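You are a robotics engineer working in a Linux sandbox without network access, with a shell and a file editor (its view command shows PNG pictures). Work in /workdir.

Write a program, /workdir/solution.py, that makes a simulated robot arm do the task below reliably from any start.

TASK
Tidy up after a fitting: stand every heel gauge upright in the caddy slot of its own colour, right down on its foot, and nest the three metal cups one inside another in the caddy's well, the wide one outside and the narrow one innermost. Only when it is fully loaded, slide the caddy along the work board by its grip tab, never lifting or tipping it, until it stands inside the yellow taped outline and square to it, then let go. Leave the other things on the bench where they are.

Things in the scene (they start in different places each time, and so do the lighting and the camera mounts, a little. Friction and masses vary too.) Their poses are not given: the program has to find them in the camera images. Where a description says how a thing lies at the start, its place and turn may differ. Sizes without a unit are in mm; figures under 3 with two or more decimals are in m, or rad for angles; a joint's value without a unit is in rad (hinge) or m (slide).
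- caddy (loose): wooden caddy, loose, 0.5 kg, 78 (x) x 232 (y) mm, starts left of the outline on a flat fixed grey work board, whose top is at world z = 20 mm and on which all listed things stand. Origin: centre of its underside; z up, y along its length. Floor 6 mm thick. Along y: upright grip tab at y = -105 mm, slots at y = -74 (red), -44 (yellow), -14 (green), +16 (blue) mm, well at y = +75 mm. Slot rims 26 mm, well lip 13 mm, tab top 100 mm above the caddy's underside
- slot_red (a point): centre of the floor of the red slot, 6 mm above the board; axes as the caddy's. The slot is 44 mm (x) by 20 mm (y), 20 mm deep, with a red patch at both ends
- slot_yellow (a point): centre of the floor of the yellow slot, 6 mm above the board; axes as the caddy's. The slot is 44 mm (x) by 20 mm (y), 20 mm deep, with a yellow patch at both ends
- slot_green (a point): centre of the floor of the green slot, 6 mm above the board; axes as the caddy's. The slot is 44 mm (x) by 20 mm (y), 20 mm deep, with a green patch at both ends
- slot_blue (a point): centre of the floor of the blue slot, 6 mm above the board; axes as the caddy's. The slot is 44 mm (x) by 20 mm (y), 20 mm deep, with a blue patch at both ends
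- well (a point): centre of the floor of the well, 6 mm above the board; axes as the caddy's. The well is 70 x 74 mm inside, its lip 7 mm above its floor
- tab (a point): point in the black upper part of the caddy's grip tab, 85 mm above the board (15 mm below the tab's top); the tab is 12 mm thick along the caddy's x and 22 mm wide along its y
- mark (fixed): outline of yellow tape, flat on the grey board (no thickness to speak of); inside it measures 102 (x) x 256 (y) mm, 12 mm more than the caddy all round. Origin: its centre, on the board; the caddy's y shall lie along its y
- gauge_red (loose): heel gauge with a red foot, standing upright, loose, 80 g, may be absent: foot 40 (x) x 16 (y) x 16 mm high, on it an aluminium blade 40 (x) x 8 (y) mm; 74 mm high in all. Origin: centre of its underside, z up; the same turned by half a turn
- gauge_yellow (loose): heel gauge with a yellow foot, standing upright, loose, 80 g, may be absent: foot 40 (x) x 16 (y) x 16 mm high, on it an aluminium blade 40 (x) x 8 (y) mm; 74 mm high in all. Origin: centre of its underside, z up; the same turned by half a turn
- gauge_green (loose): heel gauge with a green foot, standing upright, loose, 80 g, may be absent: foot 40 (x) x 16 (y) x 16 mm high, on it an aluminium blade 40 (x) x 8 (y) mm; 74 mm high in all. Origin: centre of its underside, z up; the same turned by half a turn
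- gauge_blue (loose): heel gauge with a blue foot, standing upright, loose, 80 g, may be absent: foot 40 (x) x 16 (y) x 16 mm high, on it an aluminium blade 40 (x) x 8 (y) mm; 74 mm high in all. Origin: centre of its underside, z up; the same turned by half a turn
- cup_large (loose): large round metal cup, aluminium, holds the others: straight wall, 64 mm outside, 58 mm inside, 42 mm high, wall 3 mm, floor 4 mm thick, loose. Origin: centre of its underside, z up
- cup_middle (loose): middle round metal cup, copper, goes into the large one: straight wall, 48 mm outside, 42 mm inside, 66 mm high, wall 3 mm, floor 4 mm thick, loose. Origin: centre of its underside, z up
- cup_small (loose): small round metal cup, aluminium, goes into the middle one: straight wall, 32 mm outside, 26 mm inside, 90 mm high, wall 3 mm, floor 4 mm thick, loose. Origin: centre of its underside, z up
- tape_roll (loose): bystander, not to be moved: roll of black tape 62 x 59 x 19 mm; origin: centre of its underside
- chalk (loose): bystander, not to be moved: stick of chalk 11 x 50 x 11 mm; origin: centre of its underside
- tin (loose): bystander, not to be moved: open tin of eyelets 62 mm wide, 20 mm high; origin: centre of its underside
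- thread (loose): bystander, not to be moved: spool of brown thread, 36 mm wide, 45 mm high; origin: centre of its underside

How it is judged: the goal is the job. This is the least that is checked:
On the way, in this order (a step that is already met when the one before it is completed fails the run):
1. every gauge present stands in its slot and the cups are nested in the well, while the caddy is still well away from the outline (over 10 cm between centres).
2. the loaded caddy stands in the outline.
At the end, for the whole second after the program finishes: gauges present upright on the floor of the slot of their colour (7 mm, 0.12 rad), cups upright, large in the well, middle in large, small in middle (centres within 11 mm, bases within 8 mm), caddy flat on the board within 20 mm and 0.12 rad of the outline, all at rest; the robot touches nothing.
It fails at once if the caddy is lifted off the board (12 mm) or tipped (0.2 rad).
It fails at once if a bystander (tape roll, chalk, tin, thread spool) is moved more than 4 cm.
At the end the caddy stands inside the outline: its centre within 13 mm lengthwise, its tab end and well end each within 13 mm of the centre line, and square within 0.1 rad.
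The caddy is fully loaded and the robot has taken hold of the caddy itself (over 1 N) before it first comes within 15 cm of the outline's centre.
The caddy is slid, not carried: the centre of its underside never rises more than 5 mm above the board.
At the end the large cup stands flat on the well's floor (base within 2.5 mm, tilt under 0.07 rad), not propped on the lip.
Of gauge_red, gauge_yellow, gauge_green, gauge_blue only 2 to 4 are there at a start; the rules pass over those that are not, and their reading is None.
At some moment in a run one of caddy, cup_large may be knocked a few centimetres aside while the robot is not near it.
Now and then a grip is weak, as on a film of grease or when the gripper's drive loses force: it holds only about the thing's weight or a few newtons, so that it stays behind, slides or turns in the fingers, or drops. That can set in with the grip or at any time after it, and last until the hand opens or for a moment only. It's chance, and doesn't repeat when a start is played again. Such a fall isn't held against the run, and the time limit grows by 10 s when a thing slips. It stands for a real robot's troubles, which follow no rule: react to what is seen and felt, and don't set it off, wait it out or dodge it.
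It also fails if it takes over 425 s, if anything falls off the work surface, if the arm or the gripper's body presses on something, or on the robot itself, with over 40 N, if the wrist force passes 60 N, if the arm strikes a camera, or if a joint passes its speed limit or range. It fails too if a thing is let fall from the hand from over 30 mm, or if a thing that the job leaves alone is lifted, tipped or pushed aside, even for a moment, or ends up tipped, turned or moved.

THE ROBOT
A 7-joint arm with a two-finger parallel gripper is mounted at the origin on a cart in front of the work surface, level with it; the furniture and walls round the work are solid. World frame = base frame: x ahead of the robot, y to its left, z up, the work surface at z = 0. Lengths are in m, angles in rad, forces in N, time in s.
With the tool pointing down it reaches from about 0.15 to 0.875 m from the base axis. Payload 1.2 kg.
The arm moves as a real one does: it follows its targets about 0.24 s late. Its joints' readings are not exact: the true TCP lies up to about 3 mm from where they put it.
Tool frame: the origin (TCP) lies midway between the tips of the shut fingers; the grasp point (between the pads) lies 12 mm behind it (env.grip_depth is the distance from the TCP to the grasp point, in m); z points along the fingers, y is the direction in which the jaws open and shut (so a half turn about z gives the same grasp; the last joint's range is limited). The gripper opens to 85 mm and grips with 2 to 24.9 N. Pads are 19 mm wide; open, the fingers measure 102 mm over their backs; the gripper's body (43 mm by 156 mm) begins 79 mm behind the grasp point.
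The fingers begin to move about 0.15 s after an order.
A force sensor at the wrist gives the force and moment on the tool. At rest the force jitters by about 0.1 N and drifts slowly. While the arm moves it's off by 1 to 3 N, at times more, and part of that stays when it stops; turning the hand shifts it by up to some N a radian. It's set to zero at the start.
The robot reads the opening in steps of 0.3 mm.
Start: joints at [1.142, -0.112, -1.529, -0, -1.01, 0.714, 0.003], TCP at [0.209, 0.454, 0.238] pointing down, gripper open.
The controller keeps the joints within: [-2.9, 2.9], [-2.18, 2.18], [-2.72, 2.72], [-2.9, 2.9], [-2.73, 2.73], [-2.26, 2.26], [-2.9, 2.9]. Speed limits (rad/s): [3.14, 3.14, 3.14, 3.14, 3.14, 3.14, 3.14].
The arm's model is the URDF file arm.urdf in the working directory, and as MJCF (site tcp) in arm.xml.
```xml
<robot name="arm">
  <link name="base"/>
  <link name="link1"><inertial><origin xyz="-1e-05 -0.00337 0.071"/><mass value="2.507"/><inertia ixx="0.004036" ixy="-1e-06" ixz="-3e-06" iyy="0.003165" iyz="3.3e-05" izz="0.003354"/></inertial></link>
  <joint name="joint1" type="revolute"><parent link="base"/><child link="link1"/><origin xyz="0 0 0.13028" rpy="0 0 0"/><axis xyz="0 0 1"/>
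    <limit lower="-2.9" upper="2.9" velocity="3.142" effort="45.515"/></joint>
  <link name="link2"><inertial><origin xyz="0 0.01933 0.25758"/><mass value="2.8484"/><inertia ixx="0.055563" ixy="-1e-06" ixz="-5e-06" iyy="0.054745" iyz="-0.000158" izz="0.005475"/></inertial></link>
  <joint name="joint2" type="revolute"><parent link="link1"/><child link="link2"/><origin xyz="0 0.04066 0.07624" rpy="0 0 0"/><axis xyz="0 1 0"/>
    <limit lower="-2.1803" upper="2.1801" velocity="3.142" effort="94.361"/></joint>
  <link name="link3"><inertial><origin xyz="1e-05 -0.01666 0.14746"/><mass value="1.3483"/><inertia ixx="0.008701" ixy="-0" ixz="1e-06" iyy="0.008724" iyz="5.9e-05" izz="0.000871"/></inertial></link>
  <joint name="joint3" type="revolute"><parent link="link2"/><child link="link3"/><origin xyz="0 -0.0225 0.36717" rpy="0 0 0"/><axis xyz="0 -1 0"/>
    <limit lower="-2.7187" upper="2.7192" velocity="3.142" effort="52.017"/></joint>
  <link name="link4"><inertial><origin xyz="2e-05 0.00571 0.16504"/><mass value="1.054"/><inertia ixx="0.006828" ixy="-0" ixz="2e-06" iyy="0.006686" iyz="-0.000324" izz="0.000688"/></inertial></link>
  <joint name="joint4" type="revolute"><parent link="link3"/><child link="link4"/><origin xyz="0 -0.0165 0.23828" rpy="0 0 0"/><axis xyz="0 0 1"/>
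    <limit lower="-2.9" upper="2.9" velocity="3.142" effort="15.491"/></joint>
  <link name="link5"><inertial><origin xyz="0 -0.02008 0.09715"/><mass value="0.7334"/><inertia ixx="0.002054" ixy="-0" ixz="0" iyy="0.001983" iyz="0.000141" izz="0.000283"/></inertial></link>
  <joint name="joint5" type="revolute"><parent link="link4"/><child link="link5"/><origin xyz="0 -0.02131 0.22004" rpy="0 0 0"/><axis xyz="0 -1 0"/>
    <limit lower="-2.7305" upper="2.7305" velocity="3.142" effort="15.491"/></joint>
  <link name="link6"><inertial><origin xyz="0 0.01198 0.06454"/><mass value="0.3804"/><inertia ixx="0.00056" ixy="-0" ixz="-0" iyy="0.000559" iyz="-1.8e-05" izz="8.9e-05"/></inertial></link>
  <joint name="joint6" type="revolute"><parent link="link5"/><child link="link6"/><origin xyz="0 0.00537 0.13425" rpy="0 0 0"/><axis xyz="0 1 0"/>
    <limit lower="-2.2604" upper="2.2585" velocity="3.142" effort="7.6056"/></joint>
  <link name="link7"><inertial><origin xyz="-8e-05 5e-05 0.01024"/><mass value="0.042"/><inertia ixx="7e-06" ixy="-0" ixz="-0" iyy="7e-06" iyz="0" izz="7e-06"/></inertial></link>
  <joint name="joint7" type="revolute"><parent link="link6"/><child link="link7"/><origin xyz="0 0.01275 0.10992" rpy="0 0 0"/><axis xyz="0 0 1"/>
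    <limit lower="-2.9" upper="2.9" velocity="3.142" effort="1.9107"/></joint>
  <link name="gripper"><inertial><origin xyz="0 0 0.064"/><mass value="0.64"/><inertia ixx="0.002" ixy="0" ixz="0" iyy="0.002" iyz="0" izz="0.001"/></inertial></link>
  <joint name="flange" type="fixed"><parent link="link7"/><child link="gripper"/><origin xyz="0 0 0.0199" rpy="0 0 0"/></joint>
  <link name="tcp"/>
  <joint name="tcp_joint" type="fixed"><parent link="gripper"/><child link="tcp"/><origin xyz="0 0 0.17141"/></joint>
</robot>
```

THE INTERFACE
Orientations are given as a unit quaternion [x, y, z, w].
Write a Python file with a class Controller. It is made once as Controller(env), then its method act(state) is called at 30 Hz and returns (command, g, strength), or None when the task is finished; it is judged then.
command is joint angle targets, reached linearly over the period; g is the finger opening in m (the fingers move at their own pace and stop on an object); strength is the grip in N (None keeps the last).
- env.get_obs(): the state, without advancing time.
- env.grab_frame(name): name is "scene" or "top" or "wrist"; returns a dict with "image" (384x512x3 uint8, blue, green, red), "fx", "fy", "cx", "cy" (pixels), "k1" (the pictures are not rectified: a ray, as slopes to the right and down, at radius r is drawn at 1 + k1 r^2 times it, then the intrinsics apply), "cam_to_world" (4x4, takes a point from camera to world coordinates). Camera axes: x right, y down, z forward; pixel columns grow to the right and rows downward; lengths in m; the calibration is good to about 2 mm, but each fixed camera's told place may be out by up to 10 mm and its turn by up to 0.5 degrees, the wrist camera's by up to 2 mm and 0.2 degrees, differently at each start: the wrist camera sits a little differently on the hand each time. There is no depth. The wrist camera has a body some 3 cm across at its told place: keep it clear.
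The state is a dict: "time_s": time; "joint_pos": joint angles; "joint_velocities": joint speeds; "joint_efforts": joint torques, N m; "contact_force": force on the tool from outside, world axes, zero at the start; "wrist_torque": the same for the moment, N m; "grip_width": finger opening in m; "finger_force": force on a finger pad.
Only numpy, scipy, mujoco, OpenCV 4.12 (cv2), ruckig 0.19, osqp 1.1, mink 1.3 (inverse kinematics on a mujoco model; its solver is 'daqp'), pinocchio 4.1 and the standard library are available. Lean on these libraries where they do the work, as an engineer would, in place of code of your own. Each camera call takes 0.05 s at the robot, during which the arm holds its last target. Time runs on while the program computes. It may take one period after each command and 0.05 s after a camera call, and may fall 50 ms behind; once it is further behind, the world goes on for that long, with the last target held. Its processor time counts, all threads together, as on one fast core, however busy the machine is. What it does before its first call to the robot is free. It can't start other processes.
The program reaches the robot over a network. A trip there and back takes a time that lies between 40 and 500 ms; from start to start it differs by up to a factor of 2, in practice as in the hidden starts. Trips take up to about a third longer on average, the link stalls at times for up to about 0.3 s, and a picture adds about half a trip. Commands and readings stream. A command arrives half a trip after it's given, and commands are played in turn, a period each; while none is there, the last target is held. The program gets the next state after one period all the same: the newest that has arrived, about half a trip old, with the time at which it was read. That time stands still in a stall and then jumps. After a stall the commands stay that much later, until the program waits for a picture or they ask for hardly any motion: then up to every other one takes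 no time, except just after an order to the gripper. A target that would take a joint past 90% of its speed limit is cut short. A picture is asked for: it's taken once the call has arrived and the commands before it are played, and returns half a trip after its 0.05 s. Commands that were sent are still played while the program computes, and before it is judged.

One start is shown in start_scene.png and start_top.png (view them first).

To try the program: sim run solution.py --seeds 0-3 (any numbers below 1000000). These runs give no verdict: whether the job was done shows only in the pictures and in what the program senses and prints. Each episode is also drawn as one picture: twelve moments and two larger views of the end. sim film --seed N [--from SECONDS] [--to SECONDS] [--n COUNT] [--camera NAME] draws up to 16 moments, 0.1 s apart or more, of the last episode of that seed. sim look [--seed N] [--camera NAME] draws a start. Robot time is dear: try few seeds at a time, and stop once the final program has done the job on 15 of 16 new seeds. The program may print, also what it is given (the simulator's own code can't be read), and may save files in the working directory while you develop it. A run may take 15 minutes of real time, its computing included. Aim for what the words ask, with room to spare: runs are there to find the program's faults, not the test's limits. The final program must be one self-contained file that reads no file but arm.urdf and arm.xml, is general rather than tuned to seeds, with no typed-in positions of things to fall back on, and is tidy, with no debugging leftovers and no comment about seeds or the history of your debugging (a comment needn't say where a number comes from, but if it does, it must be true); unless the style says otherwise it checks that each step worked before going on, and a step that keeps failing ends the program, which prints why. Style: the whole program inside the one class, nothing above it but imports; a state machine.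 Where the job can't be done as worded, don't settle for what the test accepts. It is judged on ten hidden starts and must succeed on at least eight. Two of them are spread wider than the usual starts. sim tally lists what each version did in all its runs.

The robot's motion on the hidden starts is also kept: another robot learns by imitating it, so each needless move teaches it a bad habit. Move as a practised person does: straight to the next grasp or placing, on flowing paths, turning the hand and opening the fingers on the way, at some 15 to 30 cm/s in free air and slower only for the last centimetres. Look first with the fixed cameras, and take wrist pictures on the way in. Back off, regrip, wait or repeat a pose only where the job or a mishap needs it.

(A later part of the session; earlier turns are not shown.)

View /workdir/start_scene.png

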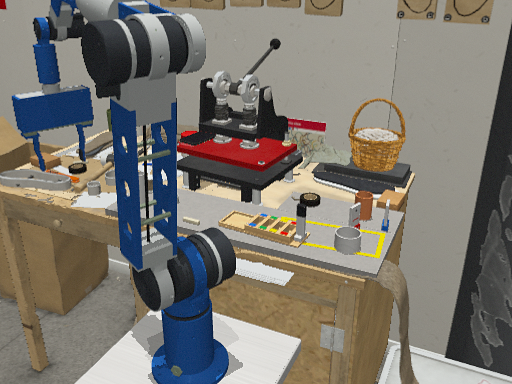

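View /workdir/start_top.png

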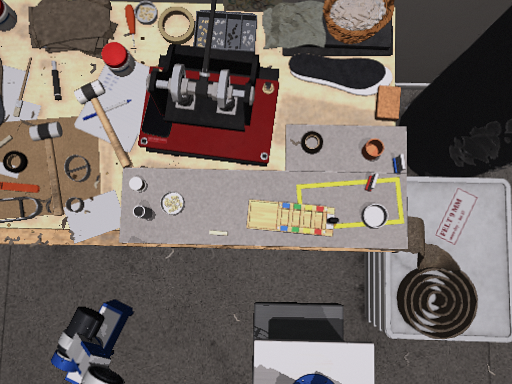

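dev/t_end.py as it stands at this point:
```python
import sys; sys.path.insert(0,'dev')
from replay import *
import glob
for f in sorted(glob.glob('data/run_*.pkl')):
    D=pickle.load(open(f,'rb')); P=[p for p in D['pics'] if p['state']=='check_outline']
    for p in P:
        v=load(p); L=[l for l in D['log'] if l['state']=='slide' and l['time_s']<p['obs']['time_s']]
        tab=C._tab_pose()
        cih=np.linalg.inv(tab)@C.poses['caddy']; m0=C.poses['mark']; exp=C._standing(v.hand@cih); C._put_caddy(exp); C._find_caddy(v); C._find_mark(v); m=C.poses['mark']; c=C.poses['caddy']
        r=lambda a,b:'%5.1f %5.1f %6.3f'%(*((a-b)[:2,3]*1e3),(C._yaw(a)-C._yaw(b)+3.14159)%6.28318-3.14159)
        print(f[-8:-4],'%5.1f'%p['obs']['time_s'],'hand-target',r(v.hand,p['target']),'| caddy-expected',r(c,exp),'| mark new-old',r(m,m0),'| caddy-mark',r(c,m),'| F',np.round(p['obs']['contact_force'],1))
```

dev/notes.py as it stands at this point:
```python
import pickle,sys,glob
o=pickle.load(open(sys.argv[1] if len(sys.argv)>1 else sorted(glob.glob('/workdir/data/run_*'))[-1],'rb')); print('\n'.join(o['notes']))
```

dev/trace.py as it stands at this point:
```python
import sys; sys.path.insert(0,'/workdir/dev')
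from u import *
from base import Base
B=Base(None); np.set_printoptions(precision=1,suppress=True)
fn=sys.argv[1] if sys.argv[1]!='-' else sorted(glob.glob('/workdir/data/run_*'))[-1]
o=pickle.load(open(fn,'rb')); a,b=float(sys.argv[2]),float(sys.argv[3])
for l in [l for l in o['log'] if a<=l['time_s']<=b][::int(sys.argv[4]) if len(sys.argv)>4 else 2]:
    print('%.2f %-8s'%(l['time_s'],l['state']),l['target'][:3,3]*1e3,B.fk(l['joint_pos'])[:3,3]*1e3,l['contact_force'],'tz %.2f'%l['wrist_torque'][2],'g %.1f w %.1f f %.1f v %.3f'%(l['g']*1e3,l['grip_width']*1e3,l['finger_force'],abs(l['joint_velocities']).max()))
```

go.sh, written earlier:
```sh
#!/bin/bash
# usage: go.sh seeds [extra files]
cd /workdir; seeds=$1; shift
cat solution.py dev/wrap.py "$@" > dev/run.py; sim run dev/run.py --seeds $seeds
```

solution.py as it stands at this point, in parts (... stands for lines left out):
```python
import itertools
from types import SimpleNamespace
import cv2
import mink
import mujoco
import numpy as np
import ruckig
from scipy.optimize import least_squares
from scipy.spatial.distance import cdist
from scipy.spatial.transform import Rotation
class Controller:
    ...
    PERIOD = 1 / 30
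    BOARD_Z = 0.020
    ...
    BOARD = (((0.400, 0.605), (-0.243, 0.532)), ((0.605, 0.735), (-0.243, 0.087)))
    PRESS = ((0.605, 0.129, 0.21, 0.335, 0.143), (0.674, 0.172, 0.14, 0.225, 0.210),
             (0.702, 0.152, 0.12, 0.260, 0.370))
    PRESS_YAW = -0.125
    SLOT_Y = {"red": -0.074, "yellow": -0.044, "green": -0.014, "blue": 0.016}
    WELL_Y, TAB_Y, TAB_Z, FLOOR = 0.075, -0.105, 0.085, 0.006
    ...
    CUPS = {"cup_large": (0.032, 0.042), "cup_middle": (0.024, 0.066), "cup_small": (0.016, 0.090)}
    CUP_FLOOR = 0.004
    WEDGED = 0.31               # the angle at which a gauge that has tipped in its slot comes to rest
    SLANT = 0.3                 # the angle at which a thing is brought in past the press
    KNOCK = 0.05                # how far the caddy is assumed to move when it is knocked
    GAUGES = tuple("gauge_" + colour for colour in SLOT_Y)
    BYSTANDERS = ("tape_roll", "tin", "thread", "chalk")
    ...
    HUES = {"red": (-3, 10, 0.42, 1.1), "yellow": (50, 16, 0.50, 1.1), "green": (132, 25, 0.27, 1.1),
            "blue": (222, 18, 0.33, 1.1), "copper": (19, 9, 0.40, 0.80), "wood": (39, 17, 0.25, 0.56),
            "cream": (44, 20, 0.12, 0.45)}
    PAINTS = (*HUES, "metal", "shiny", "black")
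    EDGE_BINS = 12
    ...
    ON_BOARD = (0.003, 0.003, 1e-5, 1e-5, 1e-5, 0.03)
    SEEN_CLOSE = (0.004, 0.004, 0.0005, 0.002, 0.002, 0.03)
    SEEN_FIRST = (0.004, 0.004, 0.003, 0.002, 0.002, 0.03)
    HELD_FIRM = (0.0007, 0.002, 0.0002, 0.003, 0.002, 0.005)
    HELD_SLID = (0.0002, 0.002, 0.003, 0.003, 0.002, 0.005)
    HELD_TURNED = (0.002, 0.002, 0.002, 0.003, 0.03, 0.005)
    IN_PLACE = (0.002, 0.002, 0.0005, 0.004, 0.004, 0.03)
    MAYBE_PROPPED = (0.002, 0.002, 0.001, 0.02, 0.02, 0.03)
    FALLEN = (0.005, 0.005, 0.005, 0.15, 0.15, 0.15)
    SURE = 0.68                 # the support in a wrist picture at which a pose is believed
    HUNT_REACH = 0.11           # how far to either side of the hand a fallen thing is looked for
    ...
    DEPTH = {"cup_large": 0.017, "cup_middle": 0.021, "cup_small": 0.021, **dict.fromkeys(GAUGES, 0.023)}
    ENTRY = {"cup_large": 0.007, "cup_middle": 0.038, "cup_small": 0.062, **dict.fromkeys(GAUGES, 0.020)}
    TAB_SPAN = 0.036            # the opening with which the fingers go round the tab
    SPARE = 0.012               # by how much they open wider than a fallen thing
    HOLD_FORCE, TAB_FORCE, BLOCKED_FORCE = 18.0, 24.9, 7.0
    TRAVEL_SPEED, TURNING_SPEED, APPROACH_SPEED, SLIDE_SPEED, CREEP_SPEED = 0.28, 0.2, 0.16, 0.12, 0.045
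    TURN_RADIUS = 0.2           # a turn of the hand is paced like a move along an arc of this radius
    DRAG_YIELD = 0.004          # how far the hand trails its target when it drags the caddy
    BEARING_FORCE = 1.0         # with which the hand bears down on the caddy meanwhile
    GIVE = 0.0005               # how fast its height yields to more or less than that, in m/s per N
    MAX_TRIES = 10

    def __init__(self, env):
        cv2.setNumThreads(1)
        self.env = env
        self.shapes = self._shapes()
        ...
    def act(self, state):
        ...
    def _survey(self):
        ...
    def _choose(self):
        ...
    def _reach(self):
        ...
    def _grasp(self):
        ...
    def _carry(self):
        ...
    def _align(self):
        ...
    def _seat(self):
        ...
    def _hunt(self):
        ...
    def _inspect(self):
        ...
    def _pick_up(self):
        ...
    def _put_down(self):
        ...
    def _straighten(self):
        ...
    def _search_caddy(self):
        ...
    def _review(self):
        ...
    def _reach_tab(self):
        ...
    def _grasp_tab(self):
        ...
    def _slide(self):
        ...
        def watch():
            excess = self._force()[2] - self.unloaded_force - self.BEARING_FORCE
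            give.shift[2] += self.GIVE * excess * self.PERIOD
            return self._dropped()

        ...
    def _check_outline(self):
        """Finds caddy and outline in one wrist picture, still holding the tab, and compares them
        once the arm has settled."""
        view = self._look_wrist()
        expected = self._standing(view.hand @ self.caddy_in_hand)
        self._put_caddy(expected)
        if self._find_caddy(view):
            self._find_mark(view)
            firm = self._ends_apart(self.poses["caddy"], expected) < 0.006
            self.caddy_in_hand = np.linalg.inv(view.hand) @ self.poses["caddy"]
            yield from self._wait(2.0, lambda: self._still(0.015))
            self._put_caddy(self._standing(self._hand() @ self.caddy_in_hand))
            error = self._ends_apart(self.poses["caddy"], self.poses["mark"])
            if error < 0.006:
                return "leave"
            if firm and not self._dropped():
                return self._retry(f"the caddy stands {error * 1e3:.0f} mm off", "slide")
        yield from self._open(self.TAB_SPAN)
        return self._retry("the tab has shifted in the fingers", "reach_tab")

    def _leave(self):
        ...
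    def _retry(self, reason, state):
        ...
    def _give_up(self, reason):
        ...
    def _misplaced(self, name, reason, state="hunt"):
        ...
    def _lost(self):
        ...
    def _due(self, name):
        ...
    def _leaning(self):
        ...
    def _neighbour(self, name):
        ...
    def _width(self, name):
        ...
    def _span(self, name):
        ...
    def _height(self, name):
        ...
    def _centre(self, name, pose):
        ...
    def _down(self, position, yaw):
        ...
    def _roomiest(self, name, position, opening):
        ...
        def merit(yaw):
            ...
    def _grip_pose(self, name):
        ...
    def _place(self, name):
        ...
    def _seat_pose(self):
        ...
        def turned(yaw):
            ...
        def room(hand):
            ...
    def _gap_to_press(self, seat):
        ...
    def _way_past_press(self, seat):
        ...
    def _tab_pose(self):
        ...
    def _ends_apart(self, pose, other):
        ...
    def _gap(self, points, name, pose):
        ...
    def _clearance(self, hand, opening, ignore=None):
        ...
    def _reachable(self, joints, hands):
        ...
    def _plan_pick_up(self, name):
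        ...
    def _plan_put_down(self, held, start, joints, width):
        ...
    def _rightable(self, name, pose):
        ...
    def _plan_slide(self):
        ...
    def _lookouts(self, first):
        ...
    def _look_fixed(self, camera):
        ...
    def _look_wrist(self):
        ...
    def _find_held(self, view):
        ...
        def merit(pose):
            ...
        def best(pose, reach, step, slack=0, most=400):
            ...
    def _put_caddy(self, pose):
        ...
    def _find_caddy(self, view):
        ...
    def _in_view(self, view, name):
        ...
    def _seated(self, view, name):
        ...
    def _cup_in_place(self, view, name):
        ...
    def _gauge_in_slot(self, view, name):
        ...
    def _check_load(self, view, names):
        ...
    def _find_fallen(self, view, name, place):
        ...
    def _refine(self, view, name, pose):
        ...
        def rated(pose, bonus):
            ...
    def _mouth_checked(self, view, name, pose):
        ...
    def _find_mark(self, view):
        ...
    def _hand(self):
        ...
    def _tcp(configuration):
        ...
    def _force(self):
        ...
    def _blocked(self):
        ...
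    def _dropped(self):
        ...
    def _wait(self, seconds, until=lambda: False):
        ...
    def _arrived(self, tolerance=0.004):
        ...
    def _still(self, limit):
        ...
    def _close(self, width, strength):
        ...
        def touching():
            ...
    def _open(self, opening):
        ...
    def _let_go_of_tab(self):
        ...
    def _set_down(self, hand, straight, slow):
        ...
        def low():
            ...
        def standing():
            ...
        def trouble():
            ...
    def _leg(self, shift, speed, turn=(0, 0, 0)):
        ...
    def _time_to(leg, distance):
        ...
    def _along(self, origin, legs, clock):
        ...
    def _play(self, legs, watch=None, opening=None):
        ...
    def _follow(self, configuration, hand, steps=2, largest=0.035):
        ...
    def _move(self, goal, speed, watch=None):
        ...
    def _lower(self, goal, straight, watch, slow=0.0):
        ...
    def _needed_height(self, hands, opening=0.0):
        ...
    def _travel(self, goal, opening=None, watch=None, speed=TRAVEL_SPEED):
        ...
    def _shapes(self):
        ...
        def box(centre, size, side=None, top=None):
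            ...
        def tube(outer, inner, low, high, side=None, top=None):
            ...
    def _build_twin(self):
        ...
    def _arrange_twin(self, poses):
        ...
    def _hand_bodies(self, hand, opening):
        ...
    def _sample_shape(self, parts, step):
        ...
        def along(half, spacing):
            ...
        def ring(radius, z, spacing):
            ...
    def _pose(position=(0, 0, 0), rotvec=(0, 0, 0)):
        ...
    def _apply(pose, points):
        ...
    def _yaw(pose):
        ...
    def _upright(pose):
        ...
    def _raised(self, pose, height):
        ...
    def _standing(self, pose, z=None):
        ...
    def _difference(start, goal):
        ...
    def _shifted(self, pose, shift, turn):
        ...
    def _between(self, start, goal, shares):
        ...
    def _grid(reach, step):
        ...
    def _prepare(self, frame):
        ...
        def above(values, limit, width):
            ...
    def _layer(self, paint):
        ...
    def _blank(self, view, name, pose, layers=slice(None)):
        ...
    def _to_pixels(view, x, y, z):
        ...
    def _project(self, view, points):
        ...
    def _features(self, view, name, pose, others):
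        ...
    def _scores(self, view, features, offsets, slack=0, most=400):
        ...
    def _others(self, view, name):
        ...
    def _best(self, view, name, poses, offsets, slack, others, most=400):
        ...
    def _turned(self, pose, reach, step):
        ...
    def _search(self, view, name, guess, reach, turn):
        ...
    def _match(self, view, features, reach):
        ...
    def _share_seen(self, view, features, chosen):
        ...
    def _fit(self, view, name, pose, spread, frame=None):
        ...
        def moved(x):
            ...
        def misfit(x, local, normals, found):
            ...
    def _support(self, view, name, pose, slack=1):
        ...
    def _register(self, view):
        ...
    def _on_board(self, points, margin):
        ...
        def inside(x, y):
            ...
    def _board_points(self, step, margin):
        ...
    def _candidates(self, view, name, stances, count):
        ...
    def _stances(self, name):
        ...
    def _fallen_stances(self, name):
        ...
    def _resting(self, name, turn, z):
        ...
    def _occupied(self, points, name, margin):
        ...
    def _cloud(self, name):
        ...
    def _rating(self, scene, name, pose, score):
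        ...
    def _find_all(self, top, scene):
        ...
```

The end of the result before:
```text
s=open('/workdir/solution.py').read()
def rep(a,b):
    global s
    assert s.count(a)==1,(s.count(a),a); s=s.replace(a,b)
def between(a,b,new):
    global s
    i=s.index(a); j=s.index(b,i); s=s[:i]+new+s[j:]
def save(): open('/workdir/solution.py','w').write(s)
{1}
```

```bash
cd /workdir && dev/go.sh 339,307; python dev/t_end.py | tail -4; for f in $(ls -t data/run_* | head -2); do T=$(python dev/notes.py $f | grep " slide " | head -1 | awk '{print $1}'); python dev/trace.py $f $T 200 7; python dev/notes.py $f | tail -6; done
```

```text
seed 339: ran (64.68 s, 2.89 s of it while the program computed)
  peaks (forces smoothed over 0.04 s; joint_speed as a share of its limit): {'wrist_N': 7.41, 'joint_speed': 0.44}
  printed:
    63.1 s: the caddy stands in the outline, within 4 mm, with cup_large, cup_middle, cup_small, gauge_green, gauge_blue
    data/run_1799231835_9712.pkl
seed 307: ran (76.04 s, 3.19 s of it while the program computed)
  peaks (forces smoothed over 0.04 s; joint_speed as a share of its limit): {'wrist_N': 8.69, 'joint_speed': 0.41}
  printed:
    26.0 s: cup_small slipped out of the fingers
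    71.6 s: the caddy stands 6 mm off
    74.5 s: the caddy stands in the outline, within 2 mm, with cup_large, cup_middle, cup_small, gauge_red, gauge_yellow, gauge_green
    data/run_1799231835_50d0.pkl
seed 307 drawn, picture: /workdir/pics/film_38_307.png
seed 339 drawn, picture: /workdir/pics/film_38_339.png
2 run
e214  64.4 hand-target -12.8   2.7  0.015 | caddy-expected  -0.1   0.2  0.008 | mark new-old  -0.0   0.1  0.001 | caddy-mark   0.4  -3.4  0.001 | F [-2.  -0.8  1.9]
50d0  71.6 hand-target  -1.1  -0.8 -0.006 | caddy-expected  -1.6  -0.1  0.002 | mark new-old   0.5   1.0  0.002 | caddy-mark  -5.5  -6.0 -0.005 | F [ 0.1 -2.6 -4.3]
50d0  72.8 hand-target  -1.0  -0.6  0.002 | caddy-expected  -1.7  -0.0  0.003 | mark new-old  -0.0  -0.0  0.000 | caddy-mark  -0.1   1.5  0.007 | F [-1.4 -3.1  0.3]
9712  61.2 hand-target  -1.3   2.7 -0.003 | caddy-expected   0.6   0.1  0.002 | mark new-old   0.5  -0.1  0.001 | caddy-mark  -2.2  -0.9 -0.003 | F [ 0.8 -0.3 -5.1]
68.22 slide    [552.2  74.5  90.8] [553.7  74.8  91.4] [ 1.2 -2.1 -0.4] tz -0.01 g 0.0 w 12.0 f 24.9 v 0.036
68.45 slide    [547.3  61.9  90.7] [553.7  74.8  91.4] [ 1.1 -2.   0.1] tz -0.00 g 0.0 w 12.0 f 24.9 v 0.010
68.69 slide    [541.3  34.1  90.7] [553.7  74.8  91.4] [ 1.7 -2.   3.5] tz -0.03 g 0.0 w 12.0 f 24.9 v 0.010
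68.91 slide    [535.3   6.1  91.1] [551.4  70.2  91.4] [1.6 1.1 5.3] tz -0.23 g 0.0 w 12.0 f 25.0 v 0.193
69.16 slide    [529.3 -21.9  91.6] [542.3  42.2  91.4] [0.9 1.3 5.6] tz -0.06 g 0.0 w 12.0 f 24.9 v 0.214
69.39 slide    [523.3 -49.9  92.1] [536.3  14.3  91.4] [0.4 1.  4.9] tz -0.03 g 0.0 w 12.0 f 24.9 v 0.223
69.62 slide    [517.3 -77.9  92.4] [530.2 -14.5  91.4] [0.2 1.3 4. ] tz -0.02 g 0.0 w 12.0 f 24.9 v 0.242
69.86 slide    [ 511.3 -105.9   92.7] [523.9 -44.8  91.4] [1.  0.4 3.7] tz -0.04 g 0.0 w 12.0 f 24.9 v 0.240
70.09 slide    [ 505.3 -133.9   92.8] [517.6 -73.8  91.4] [ 1.  -0.3  1.8] tz -0.02 g 0.0 w 12.0 f 24.9 v 0.237
70.33 slide    [ 499.3 -161.9   92.7] [ 511.4 -101.9   91.4] [ 0.3 -0.6 -1.3] tz -0.01 g 0.0 w 12.0 f 24.9 v 0.232
70.55 slide    [ 493.3 -189.9   92.5] [ 505.3 -128.5   91.4] [ 1.4 -0.6 -0.7] tz -0.00 g 0.0 w 12.0 f 24.9 v 0.232
70.78 slide    [ 487.4 -215.    92.2] [ 498.3 -155.    91.5] [ 0.9 -1.7 -1.6] tz 0.02 g 0.0 w 12.0 f 24.9 v 0.256
71.02 slide    [ 486.2 -218.6   91.7] [ 493.  -184.2   91.5] [ 0.6 -0.1 -3.9] tz 0.02 g 0.0 w 12.0 f 24.9 v 0.229
71.73 slide    [ 486.4 -218.4   91.5] [ 485.3 -219.8   91.5] [ 0.  -2.4 -4.3] tz 0.03 g 0.0 w 12.0 f 24.9 v 0.002
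71.96 slide    [ 491.2 -211.7   90.9] [ 485.4 -219.8   91.6] [-0.  -2.8 -4.6] tz 0.02 g 0.0 w 12.0 f 24.9 v 0.008
72.20 slide    [ 492.8 -211.3   90.4] [ 486.8 -218.9   91.7] [ 0.2 -3.4 -4.3] tz 0.02 g 0.0 w 12.0 f 24.9 v 0.034
72.90 leave    [ 492.4 -211.6   90.8] [ 491.9 -211.9   91.5] [-2.  -2.9  1.4] tz 0.16 g 36.0 w 12.0 f 24.9 v 0.012
73.13 leave    [ 491.9 -211.9   91.5] [ 492.6 -211.8   91.4] [-2.1 -2.8  3. ] tz 0.23 g 36.0 w 12.0 f 24.9 v 0.004
73.37 leave    [ 491.9 -211.9   93.3] [ 496.5 -209.7   91. ] [ 0.7 -2.8 -0.3] tz 0.01 g 36.0 w 27.1 f 0.0 v 0.066
73.60 leave    [ 491.9 -211.9  120. ] [ 493.5 -209.4   90.8] [ 0.7 -2.3 -0.1] tz 0.02 g 36.0 w 36.0 f 0.0 v 0.025
73.83 leave    [ 491.9 -211.9  154. ] [ 491.9 -211.8   92.1] [-0.1 -2.4  0. ] tz 0.02 g 36.0 w 36.0 f 0.0 v 0.061
74.07 leave    [ 491.9 -211.9  161.5] [ 491.3 -213.7  115.7] [ 1.1 -2.  -0.1] tz 0.02 g 36.0 w 36.0 f 0.0 v 0.194
 71.62    sup caddy 0.90 [ 475.7 -114.8   18.6] yaw 0.071 up 1.000
 71.62 slide caddy cpu 0.07
 72.77    sup caddy 0.90 [ 481.1 -107.4   18.5] yaw 0.084 up 1.000
 72.77 leave caddy cpu 0.07
 74.51    sup caddy 0.87 [ 481.9 -106.8   17.3] yaw 0.086 up 1.000
 74.51 done caddy cpu 0.07
57.78 slide    [561.8  -7.6  92.5] [561.5  -7.6  92.8] [ 0.3 -1.1  0.1] tz 0.06 g 0.0 w 12.0 f 24.9 v 0.018
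58.02 slide    [550.4  -7.6  92.4] [561.5  -7.6  92.8] [ 0.1 -1.1  1.3] tz 0.05 g 0.0 w 12.0 f 24.9 v 0.004
58.26 slide    [528.5  -7.6  92.4] [561.5  -7.7  92.8] [-0.3 -1.1  2.7] tz 0.05 g 0.0 w 12.0 f 24.9 v 0.005
58.49 slide    [506.7  -7.6  92.9] [560.9  -7.8  93.1] [ 2.7 -1.5  5. ] tz 0.16 g 0.0 w 12.0 f 25.0 v 0.146
58.72 slide    [485.5 -12.5  93.1] [544.1  -7.9  93.4] [ 4.5 -1.   2.9] tz -0.32 g 0.0 w 12.0 f 25.0 v 0.235
58.96 slide    [479.9 -38.3  93.3] [517.1  -7.7  93. ] [ 5.1 -0.6  1.8] tz -0.26 g 0.0 w 12.0 f 25.0 v 0.242
59.19 slide    [479.9 -66.3  93.3] [493.4  -8.2  92.8] [ 2.4 -0.7  1. ] tz -0.22 g 0.0 w 12.0 f 25.0 v 0.208
59.42 slide    [479.9 -94.3  93.4] [479.3 -24.6  92.7] [1.2 3.  2.8] tz 0.18 g 0.0 w 12.0 f 25.0 v 0.235
59.66 slide    [ 479.9 -122.3   93.5] [477.6 -55.   92.8] [0.5 0.9 3. ] tz 0.04 g 0.0 w 12.0 f 24.9 v 0.259
59.89 slide    [ 479.9 -150.3   93.8] [477.2 -83.2  92.7] [0.2 2.1 4.1] tz 0.08 g 0.0 w 12.0 f 24.9 v 0.245
60.12 slide    [ 479.9 -178.3   94.1] [ 478.4 -109.5   92.7] [0.6 1.6 3.3] tz 0.06 g 0.0 w 12.0 f 24.9 v 0.169
60.36 slide    [ 479.9 -200.9   94.3] [ 478.8 -132.    92.7] [-0.4  1.8  2.1] tz 0.04 g 0.0 w 12.0 f 24.9 v 0.214
60.58 slide    [ 479.9 -202.7   94.3] [ 478.8 -158.2   92.8] [ 1.3  0.  -0.2] tz 0.05 g 0.0 w 12.0 f 24.9 v 0.227
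61.37 leave    [ 479.7 -202.7   94.1] [ 479.1 -202.5   93.5] [ 0.5 -0.6 -5.2] tz 0.06 g 36.0 w 12.0 f 24.9 v 0.006
61.59 leave    [ 479.  -202.4   93.4] [ 479.5 -202.7   93.8] [ 0.5 -0.6 -5.6] tz 0.06 g 36.0 w 12.0 f 24.9 v 0.009
61.83 leave    [ 479.  -202.4   93.4] [ 481.3 -203.6   95.4] [ 0.7 -1.3  0. ] tz 0.05 g 36.0 w 15.3 f 0.0 v 0.053
62.04 leave    [ 479.  -202.4  106.9] [ 481.7 -203.8   96.2] [ 0.3 -1.1 -0.2] tz 0.05 g 36.0 w 35.2 f 0.0 v 0.063
62.30 leave    [ 479.  -202.4  143. ] [ 481.1 -203.6   96.1] [ 0.4 -1.7  0.4] tz 0.06 g 36.0 w 36.0 f 0.0 v 0.008
62.52 leave    [ 479.  -202.4  162.9] [ 477.3 -202.    98.3] [-0.1 -1.3 -0.2] tz 0.04 g 36.0 w 36.0 f 0.0 v 0.186
 57.78 slide caddy cpu 0.02
 61.22    sup caddy 0.84 [478.7 -95.   19.6] yaw 0.003 up 1.000
 61.22 check_outline caddy cpu 0.07
 61.33 leave caddy cpu 0.00
 63.12    sup caddy 0.87 [479.4 -98.   19.1] yaw 0.008 up 1.000
 63.12 done caddy cpu 0.08
```

```bash
cd /workdir && python dev/notes.py $(ls -t data/run_*50d0*) | sed -n '/reach cup_small/,/reach gauge_red/p'; python dev/trace.py data/run_1799231835_50d0.pkl 23.5 29 4; python - <<'E'
exec(open('dev/ed.py').read())
rep('''    DRAG_YIELD = 0.004 ''','''    DRAG_YIELD = 0.002 ''')
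rep('''    GIVE = 0.0005               # how fast its height yields to more or less than that, in m/s per N''','''    GIVE = 0.0005               # how far its height yields to more or less than that, in m per N''')
rep('''            give.shift[2] += self.GIVE * excess * self.PERIOD
''','''            give.shift[2] += (self.GIVE * excess - give.shift[2]) / 30
''')
rep('''            if error < 0.006:
                return "leave"''','''            if error < 0.007:
                return "leave"''')
save()
E
```

```text
 21.02 reach cup_small cpu 0.00
 23.47    sup cup_small 1.00 [523.2 -24.6  17.5] yaw 0.000 up 1.000
 23.47 grasp cup_small cpu 0.07
 25.02 carry cup_small cpu 0.01
 26.02 reach cup_small cpu 0.00
 27.24    sup cup_small 1.00 [519.5 -25.4  15.9] yaw 0.000 up 1.000
 27.24 grasp cup_small cpu 0.05
 28.81 carry cup_small cpu 0.01
 31.76    sup cup_small 0.85 [538.9 250.6 133.3] yaw 0.094 up 1.000
 31.76    sup cup_small 0.85 [539.  250.6 133.6] yaw 0.094 up 1.000
 31.76    sup cup_small 0.85 [538.9 250.6 133.3] yaw 0.094 up 1.000
 31.76    held [ 0.  0. 69.] -> [ 0.6 -0.7 69. ] pitch 0.000
 31.76    sup caddy 0.94 [545.  178.3  20.3] yaw 0.098 up 1.000
 31.76    sup cup_large 0.96 [538.5 253.1  24.3] yaw 0.098 up 1.000
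 31.76    sup cup_middle 0.98 [538.7 253.2  28.3] yaw 0.098 up 1.000
 31.76 seat cup_small cpu 0.16
 35.61 reach gauge_red cpu 0.01
23.58 grasp    [525.8 -18.1 139.8] [525.9 -17.3 140.2] [ 0.6 -0.8 -0.2] tz 0.02 g 52.0 w 51.9 f 0.0 v 0.007
23.72 grasp    [524.3 -21.8 134. ] [525.9 -17.3 140.1] [ 0.7 -0.7 -0.2] tz 0.03 g 52.0 w 51.9 f 0.0 v 0.001
23.85 grasp    [523.2 -24.6 117.5] [525.9 -17.4 140. ] [ 0.6 -0.8 -0.3] tz 0.03 g 52.0 w 51.9 f 0.0 v 0.002
23.98 grasp    [523.2 -24.6  98.7] [525.8 -17.7 139.8] [ 0.7 -1.  -0.2] tz 0.03 g 52.0 w 51.9 f 0.0 v 0.021
24.11 grasp    [523.2 -24.6  88. ] [525.1 -18.4 136.9] [ 0.5 -0.7 -0.4] tz 0.02 g 52.0 w 51.9 f 0.0 v 0.089
24.25 grasp    [523.2 -24.6  86.5] [524.3 -20.2 127.2] [ 0.8 -0.3  0.4] tz 0.03 g 52.0 w 51.9 f 0.0 v 0.160
24.38 grasp    [523.2 -24.6  86.5] [523.6 -23.7 112.4] [ 2.2 -0.9  0.7] tz 0.04 g 52.0 w 51.9 f 0.0 v 0.168
24.52 grasp    [523.2 -24.6  86.5] [522.8 -26.9  97.1] [ 0.8 -1.7  0.1] tz 0.04 g 0.0 w 51.9 f 0.0 v 0.104
24.65 grasp    [523.2 -24.6  86.5] [522.9 -25.6  90.1] [ 0.9 -1.  -0.9] tz 0.03 g 0.0 w 51.9 f 0.0 v 0.038
24.78 grasp    [523.2 -24.6  86.5] [523.3 -24.9  87.8] [ 0.7 -0.9 -0.3] tz 0.03 g 0.0 w 51.9 f 0.0 v 0.012
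24.92 grasp    [523.2 -24.6  86.5] [523.4 -24.6  87.1] [ 0.5 -0.9  0.2] tz 0.03 g 0.0 w 42.1 f 0.0 v 0.006
25.05 carry    [523.2 -24.6  86.7] [523.4 -24.5  86.9] [ 0.7 -0.7  0.6] tz 0.01 g 0.0 w 31.0 f 18.0 v 0.004
25.18 carry    [523.2 -24.6  92.5] [523.5 -24.5  86.9] [ 0.6 -0.5  0.4] tz 0.02 g 0.0 w 31.0 f 18.0 v 0.002
25.32 carry    [523.2 -24.6 112.5] [523.6 -24.5  86.6] [ 0.6 -0.4  0.4] tz 0.02 g 0.0 w 30.7 f 2.9 v 0.005
25.45 carry    [523.2 -24.6 144.6] [523.6 -24.5  86.6] [ 0.7 -0.6  0.1] tz 0.02 g 0.0 w 30.7 f 2.8 v 0.002
25.58 carry    [523.2 -24.6 178.7] [523.2 -24.5  86.6] [ 1.3 -0.7 -0.7] tz 0.02 g 0.0 w 30.7 f 2.8 v 0.091
25.70 carry    [523.2 -24.6 204.4] [518.6 -24.3  94.3] [-0.1 -0.2 -2.3] tz 0.02 g 0.0 w 30.7 f 2.8 v 0.170
25.85 carry    [523.3 -23.2 214.4] [523.4 -24.6 123. ] [ 1.4  0.9 -1. ] tz 0.03 g 0.0 w 12.0 f 0.0 v 0.337
25.98 carry    [523.3 -22.4 215.2] [524.6 -24.6 155.1] [ 1.6 -2.1  1.2] tz 0.03 g 0.0 w 0.8 f 0.0 v 0.365
26.12 reach    [523.2 -23.6 213.4] [525.2 -24.7 184.5] [ 1.5 -1.2  1.4] tz 0.03 g 52.0 w 0.6 f 0.0 v 0.304
26.25 reach    [523.2 -24.6 201.3] [524.6 -24.5 203.4] [ 1.5 -1.5  1.1] tz 0.03 g 52.0 w 0.6 f 0.0 v 0.157
26.38 reach    [523.2 -24.6 178.6] [523.7 -23.8 211. ] [ 1.2 -1.2 -0.6] tz 0.02 g 52.0 w 0.6 f 0.0 v 0.054
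26.52 reach    [523.2 -24.6 155.4] [523.3 -23.1 212.6] [ 0.7 -0.8 -0.2] tz 0.02 g 52.0 w 9.5 f 0.0 v 0.006
26.65 reach    [523.2 -24.6 142. ] [523.6 -22.8 210.6] [ 1.4 -1.3  0.6] tz 0.03 g 52.0 w 26.2 f 0.0 v 0.139
26.77 reach    [523.2 -24.6 139.5] [524.4 -22.8 197.6] [ 1.1 -1.4  0.9] tz 0.03 g 52.0 w 42.4 f 0.0 v 0.249
27.38 grasp    [522.5 -24.8 138.7] [523.3 -24.8 140.8] [ 0.4 -0.6 -0.3] tz 0.04 g 52.0 w 51.9 f 0.0 v 0.015
27.51 grasp    [519.7 -25.3 130.2] [523.4 -24.9 140.1] [ 0.5 -0.8  0.1] tz 0.03 g 52.0 w 51.9 f 0.0 v 0.005
27.64 grasp    [519.5 -25.4 111.9] [523.3 -24.8 139.8] [ 0.6 -0.7  0.2] tz 0.02 g 52.0 w 51.9 f 0.0 v 0.007
27.77 grasp    [519.5 -25.4  93.8] [523.1 -24.8 138.8] [ 1.1 -1.5  0.2] tz 0.03 g 52.0 w 51.9 f 0.0 v 0.039
27.91 grasp    [519.5 -25.4  85.6] [521.8 -25.  132.9] [ 0.8 -1.3  0.5] tz 0.03 g 52.0 w 51.9 f 0.0 v 0.127
28.04 grasp    [519.5 -25.4  84.9] [520.1 -25.1 121.6] [ 0.6 -0.1  0.3] tz 0.03 g 52.0 w 51.9 f 0.0 v 0.173
28.18 grasp    [519.5 -25.4  84.9] [519.4 -25.2 105.3] [ 1.1 -0.7  0.9] tz 0.02 g 0.0 w 51.9 f 0.0 v 0.163
28.30 grasp    [519.5 -25.4  84.9] [519.  -25.3  93.3] [ 0.9 -1.1 -0.3] tz 0.03 g 0.0 w 51.9 f 0.0 v 0.087
28.44 grasp    [519.5 -25.4  84.9] [519.3 -25.3  87.5] [ 0.3 -0.9 -0.4] tz 0.02 g 0.0 w 51.9 f 0.0 v 0.032
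28.57 grasp    [519.5 -25.4  84.9] [519.6 -25.4  85.9] [ 0.9 -0.4  0.2] tz 0.02 g 0.0 w 51.9 f 0.0 v 0.009
28.71 grasp    [519.5 -25.4  84.9] [519.6 -25.4  85.4] [ 0.7 -0.6  0.2] tz 0.02 g 0.0 w 39.1 f 0.0 v 0.003
28.84 carry    [519.5 -25.4  85.1] [519.7 -25.3  85.3] [ 1.  -0.6  0.5] tz 0.03 g 0.0 w 30.7 f 18.0 v 0.002
28.97 carry    [519.5 -25.4  90.9] [519.7 -25.3  85.2] [ 0.9 -0.7  0.5] tz 0.02 g 0.0 w 30.7 f 18.0 v 0.002
```

```bash
cd /workdir && python - <<'E'
exec(open('dev/ed.py').read())
rep('''(self.GIVE * excess - give.shift[2]) / 30
''','''(self.GIVE * excess - give.shift[2]) * self.PERIOD
''')
save()
E
cat dev/t_slide.py; python dev/t_slide.py 2>&1 | tail -40
```

```text
import sys; sys.path.insert(0,'dev')
from replay import *
import glob,collections
rng=np.random.default_rng(0); T=collections.Counter()
for f in sorted(glob.glob('looks/s_*.pkl'))[int(sys.argv[1])::4]:
    o=pickle.load(open(f,'rb')); C.poses={'press':C.poses['press']}; C.board_z=.02
    V=[]
    for c in('top','scene'): env.f=o[c]; V.append(C._look_fixed(c))
    C._find_all(*V); c0=C.poses['caddy']; out=[]
    for k in range(9):
        a=rng.uniform(0,6.28); m=rng.uniform(.025,.06)*(k>0); C.poses['caddy']=C._shifted(c0,(m*np.cos(a),m*np.sin(a),0),(0,0,rng.uniform(-.1,.1)*(k>0)))
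        if k and min(C._gap(C._cloud(n),'caddy',C.poses['caddy']) for n in C.BYSTANDERS if n in C.poses)<.005: continue
        C.target=C._tab_pose(); C._hand=lambda:C.target; C.caddy_in_hand=np.linalg.inv(C.target)@C.poses['caddy']
        L=C._plan_slide(); r='X' if L is None else 'first' if L[0].start else 'late' if L[1].start else 'soon' if L[1].duration<.8*L[0].duration and np.abs(L[1].shift[0])>.02 else '.'
        out.append(r); T[r]+=1
    if set(out)!={'.'}: print(f[8:-4],out)
print(T)
Traceback (most recent call last):
  File "/workdir/dev/t_slide.py", line 5, in <module>
    for f in sorted(glob.glob('looks/s_*.pkl'))[int(sys.argv[1])::4]:
                                                    ~~~~~~~~^^^
IndexError: list index out of range
```

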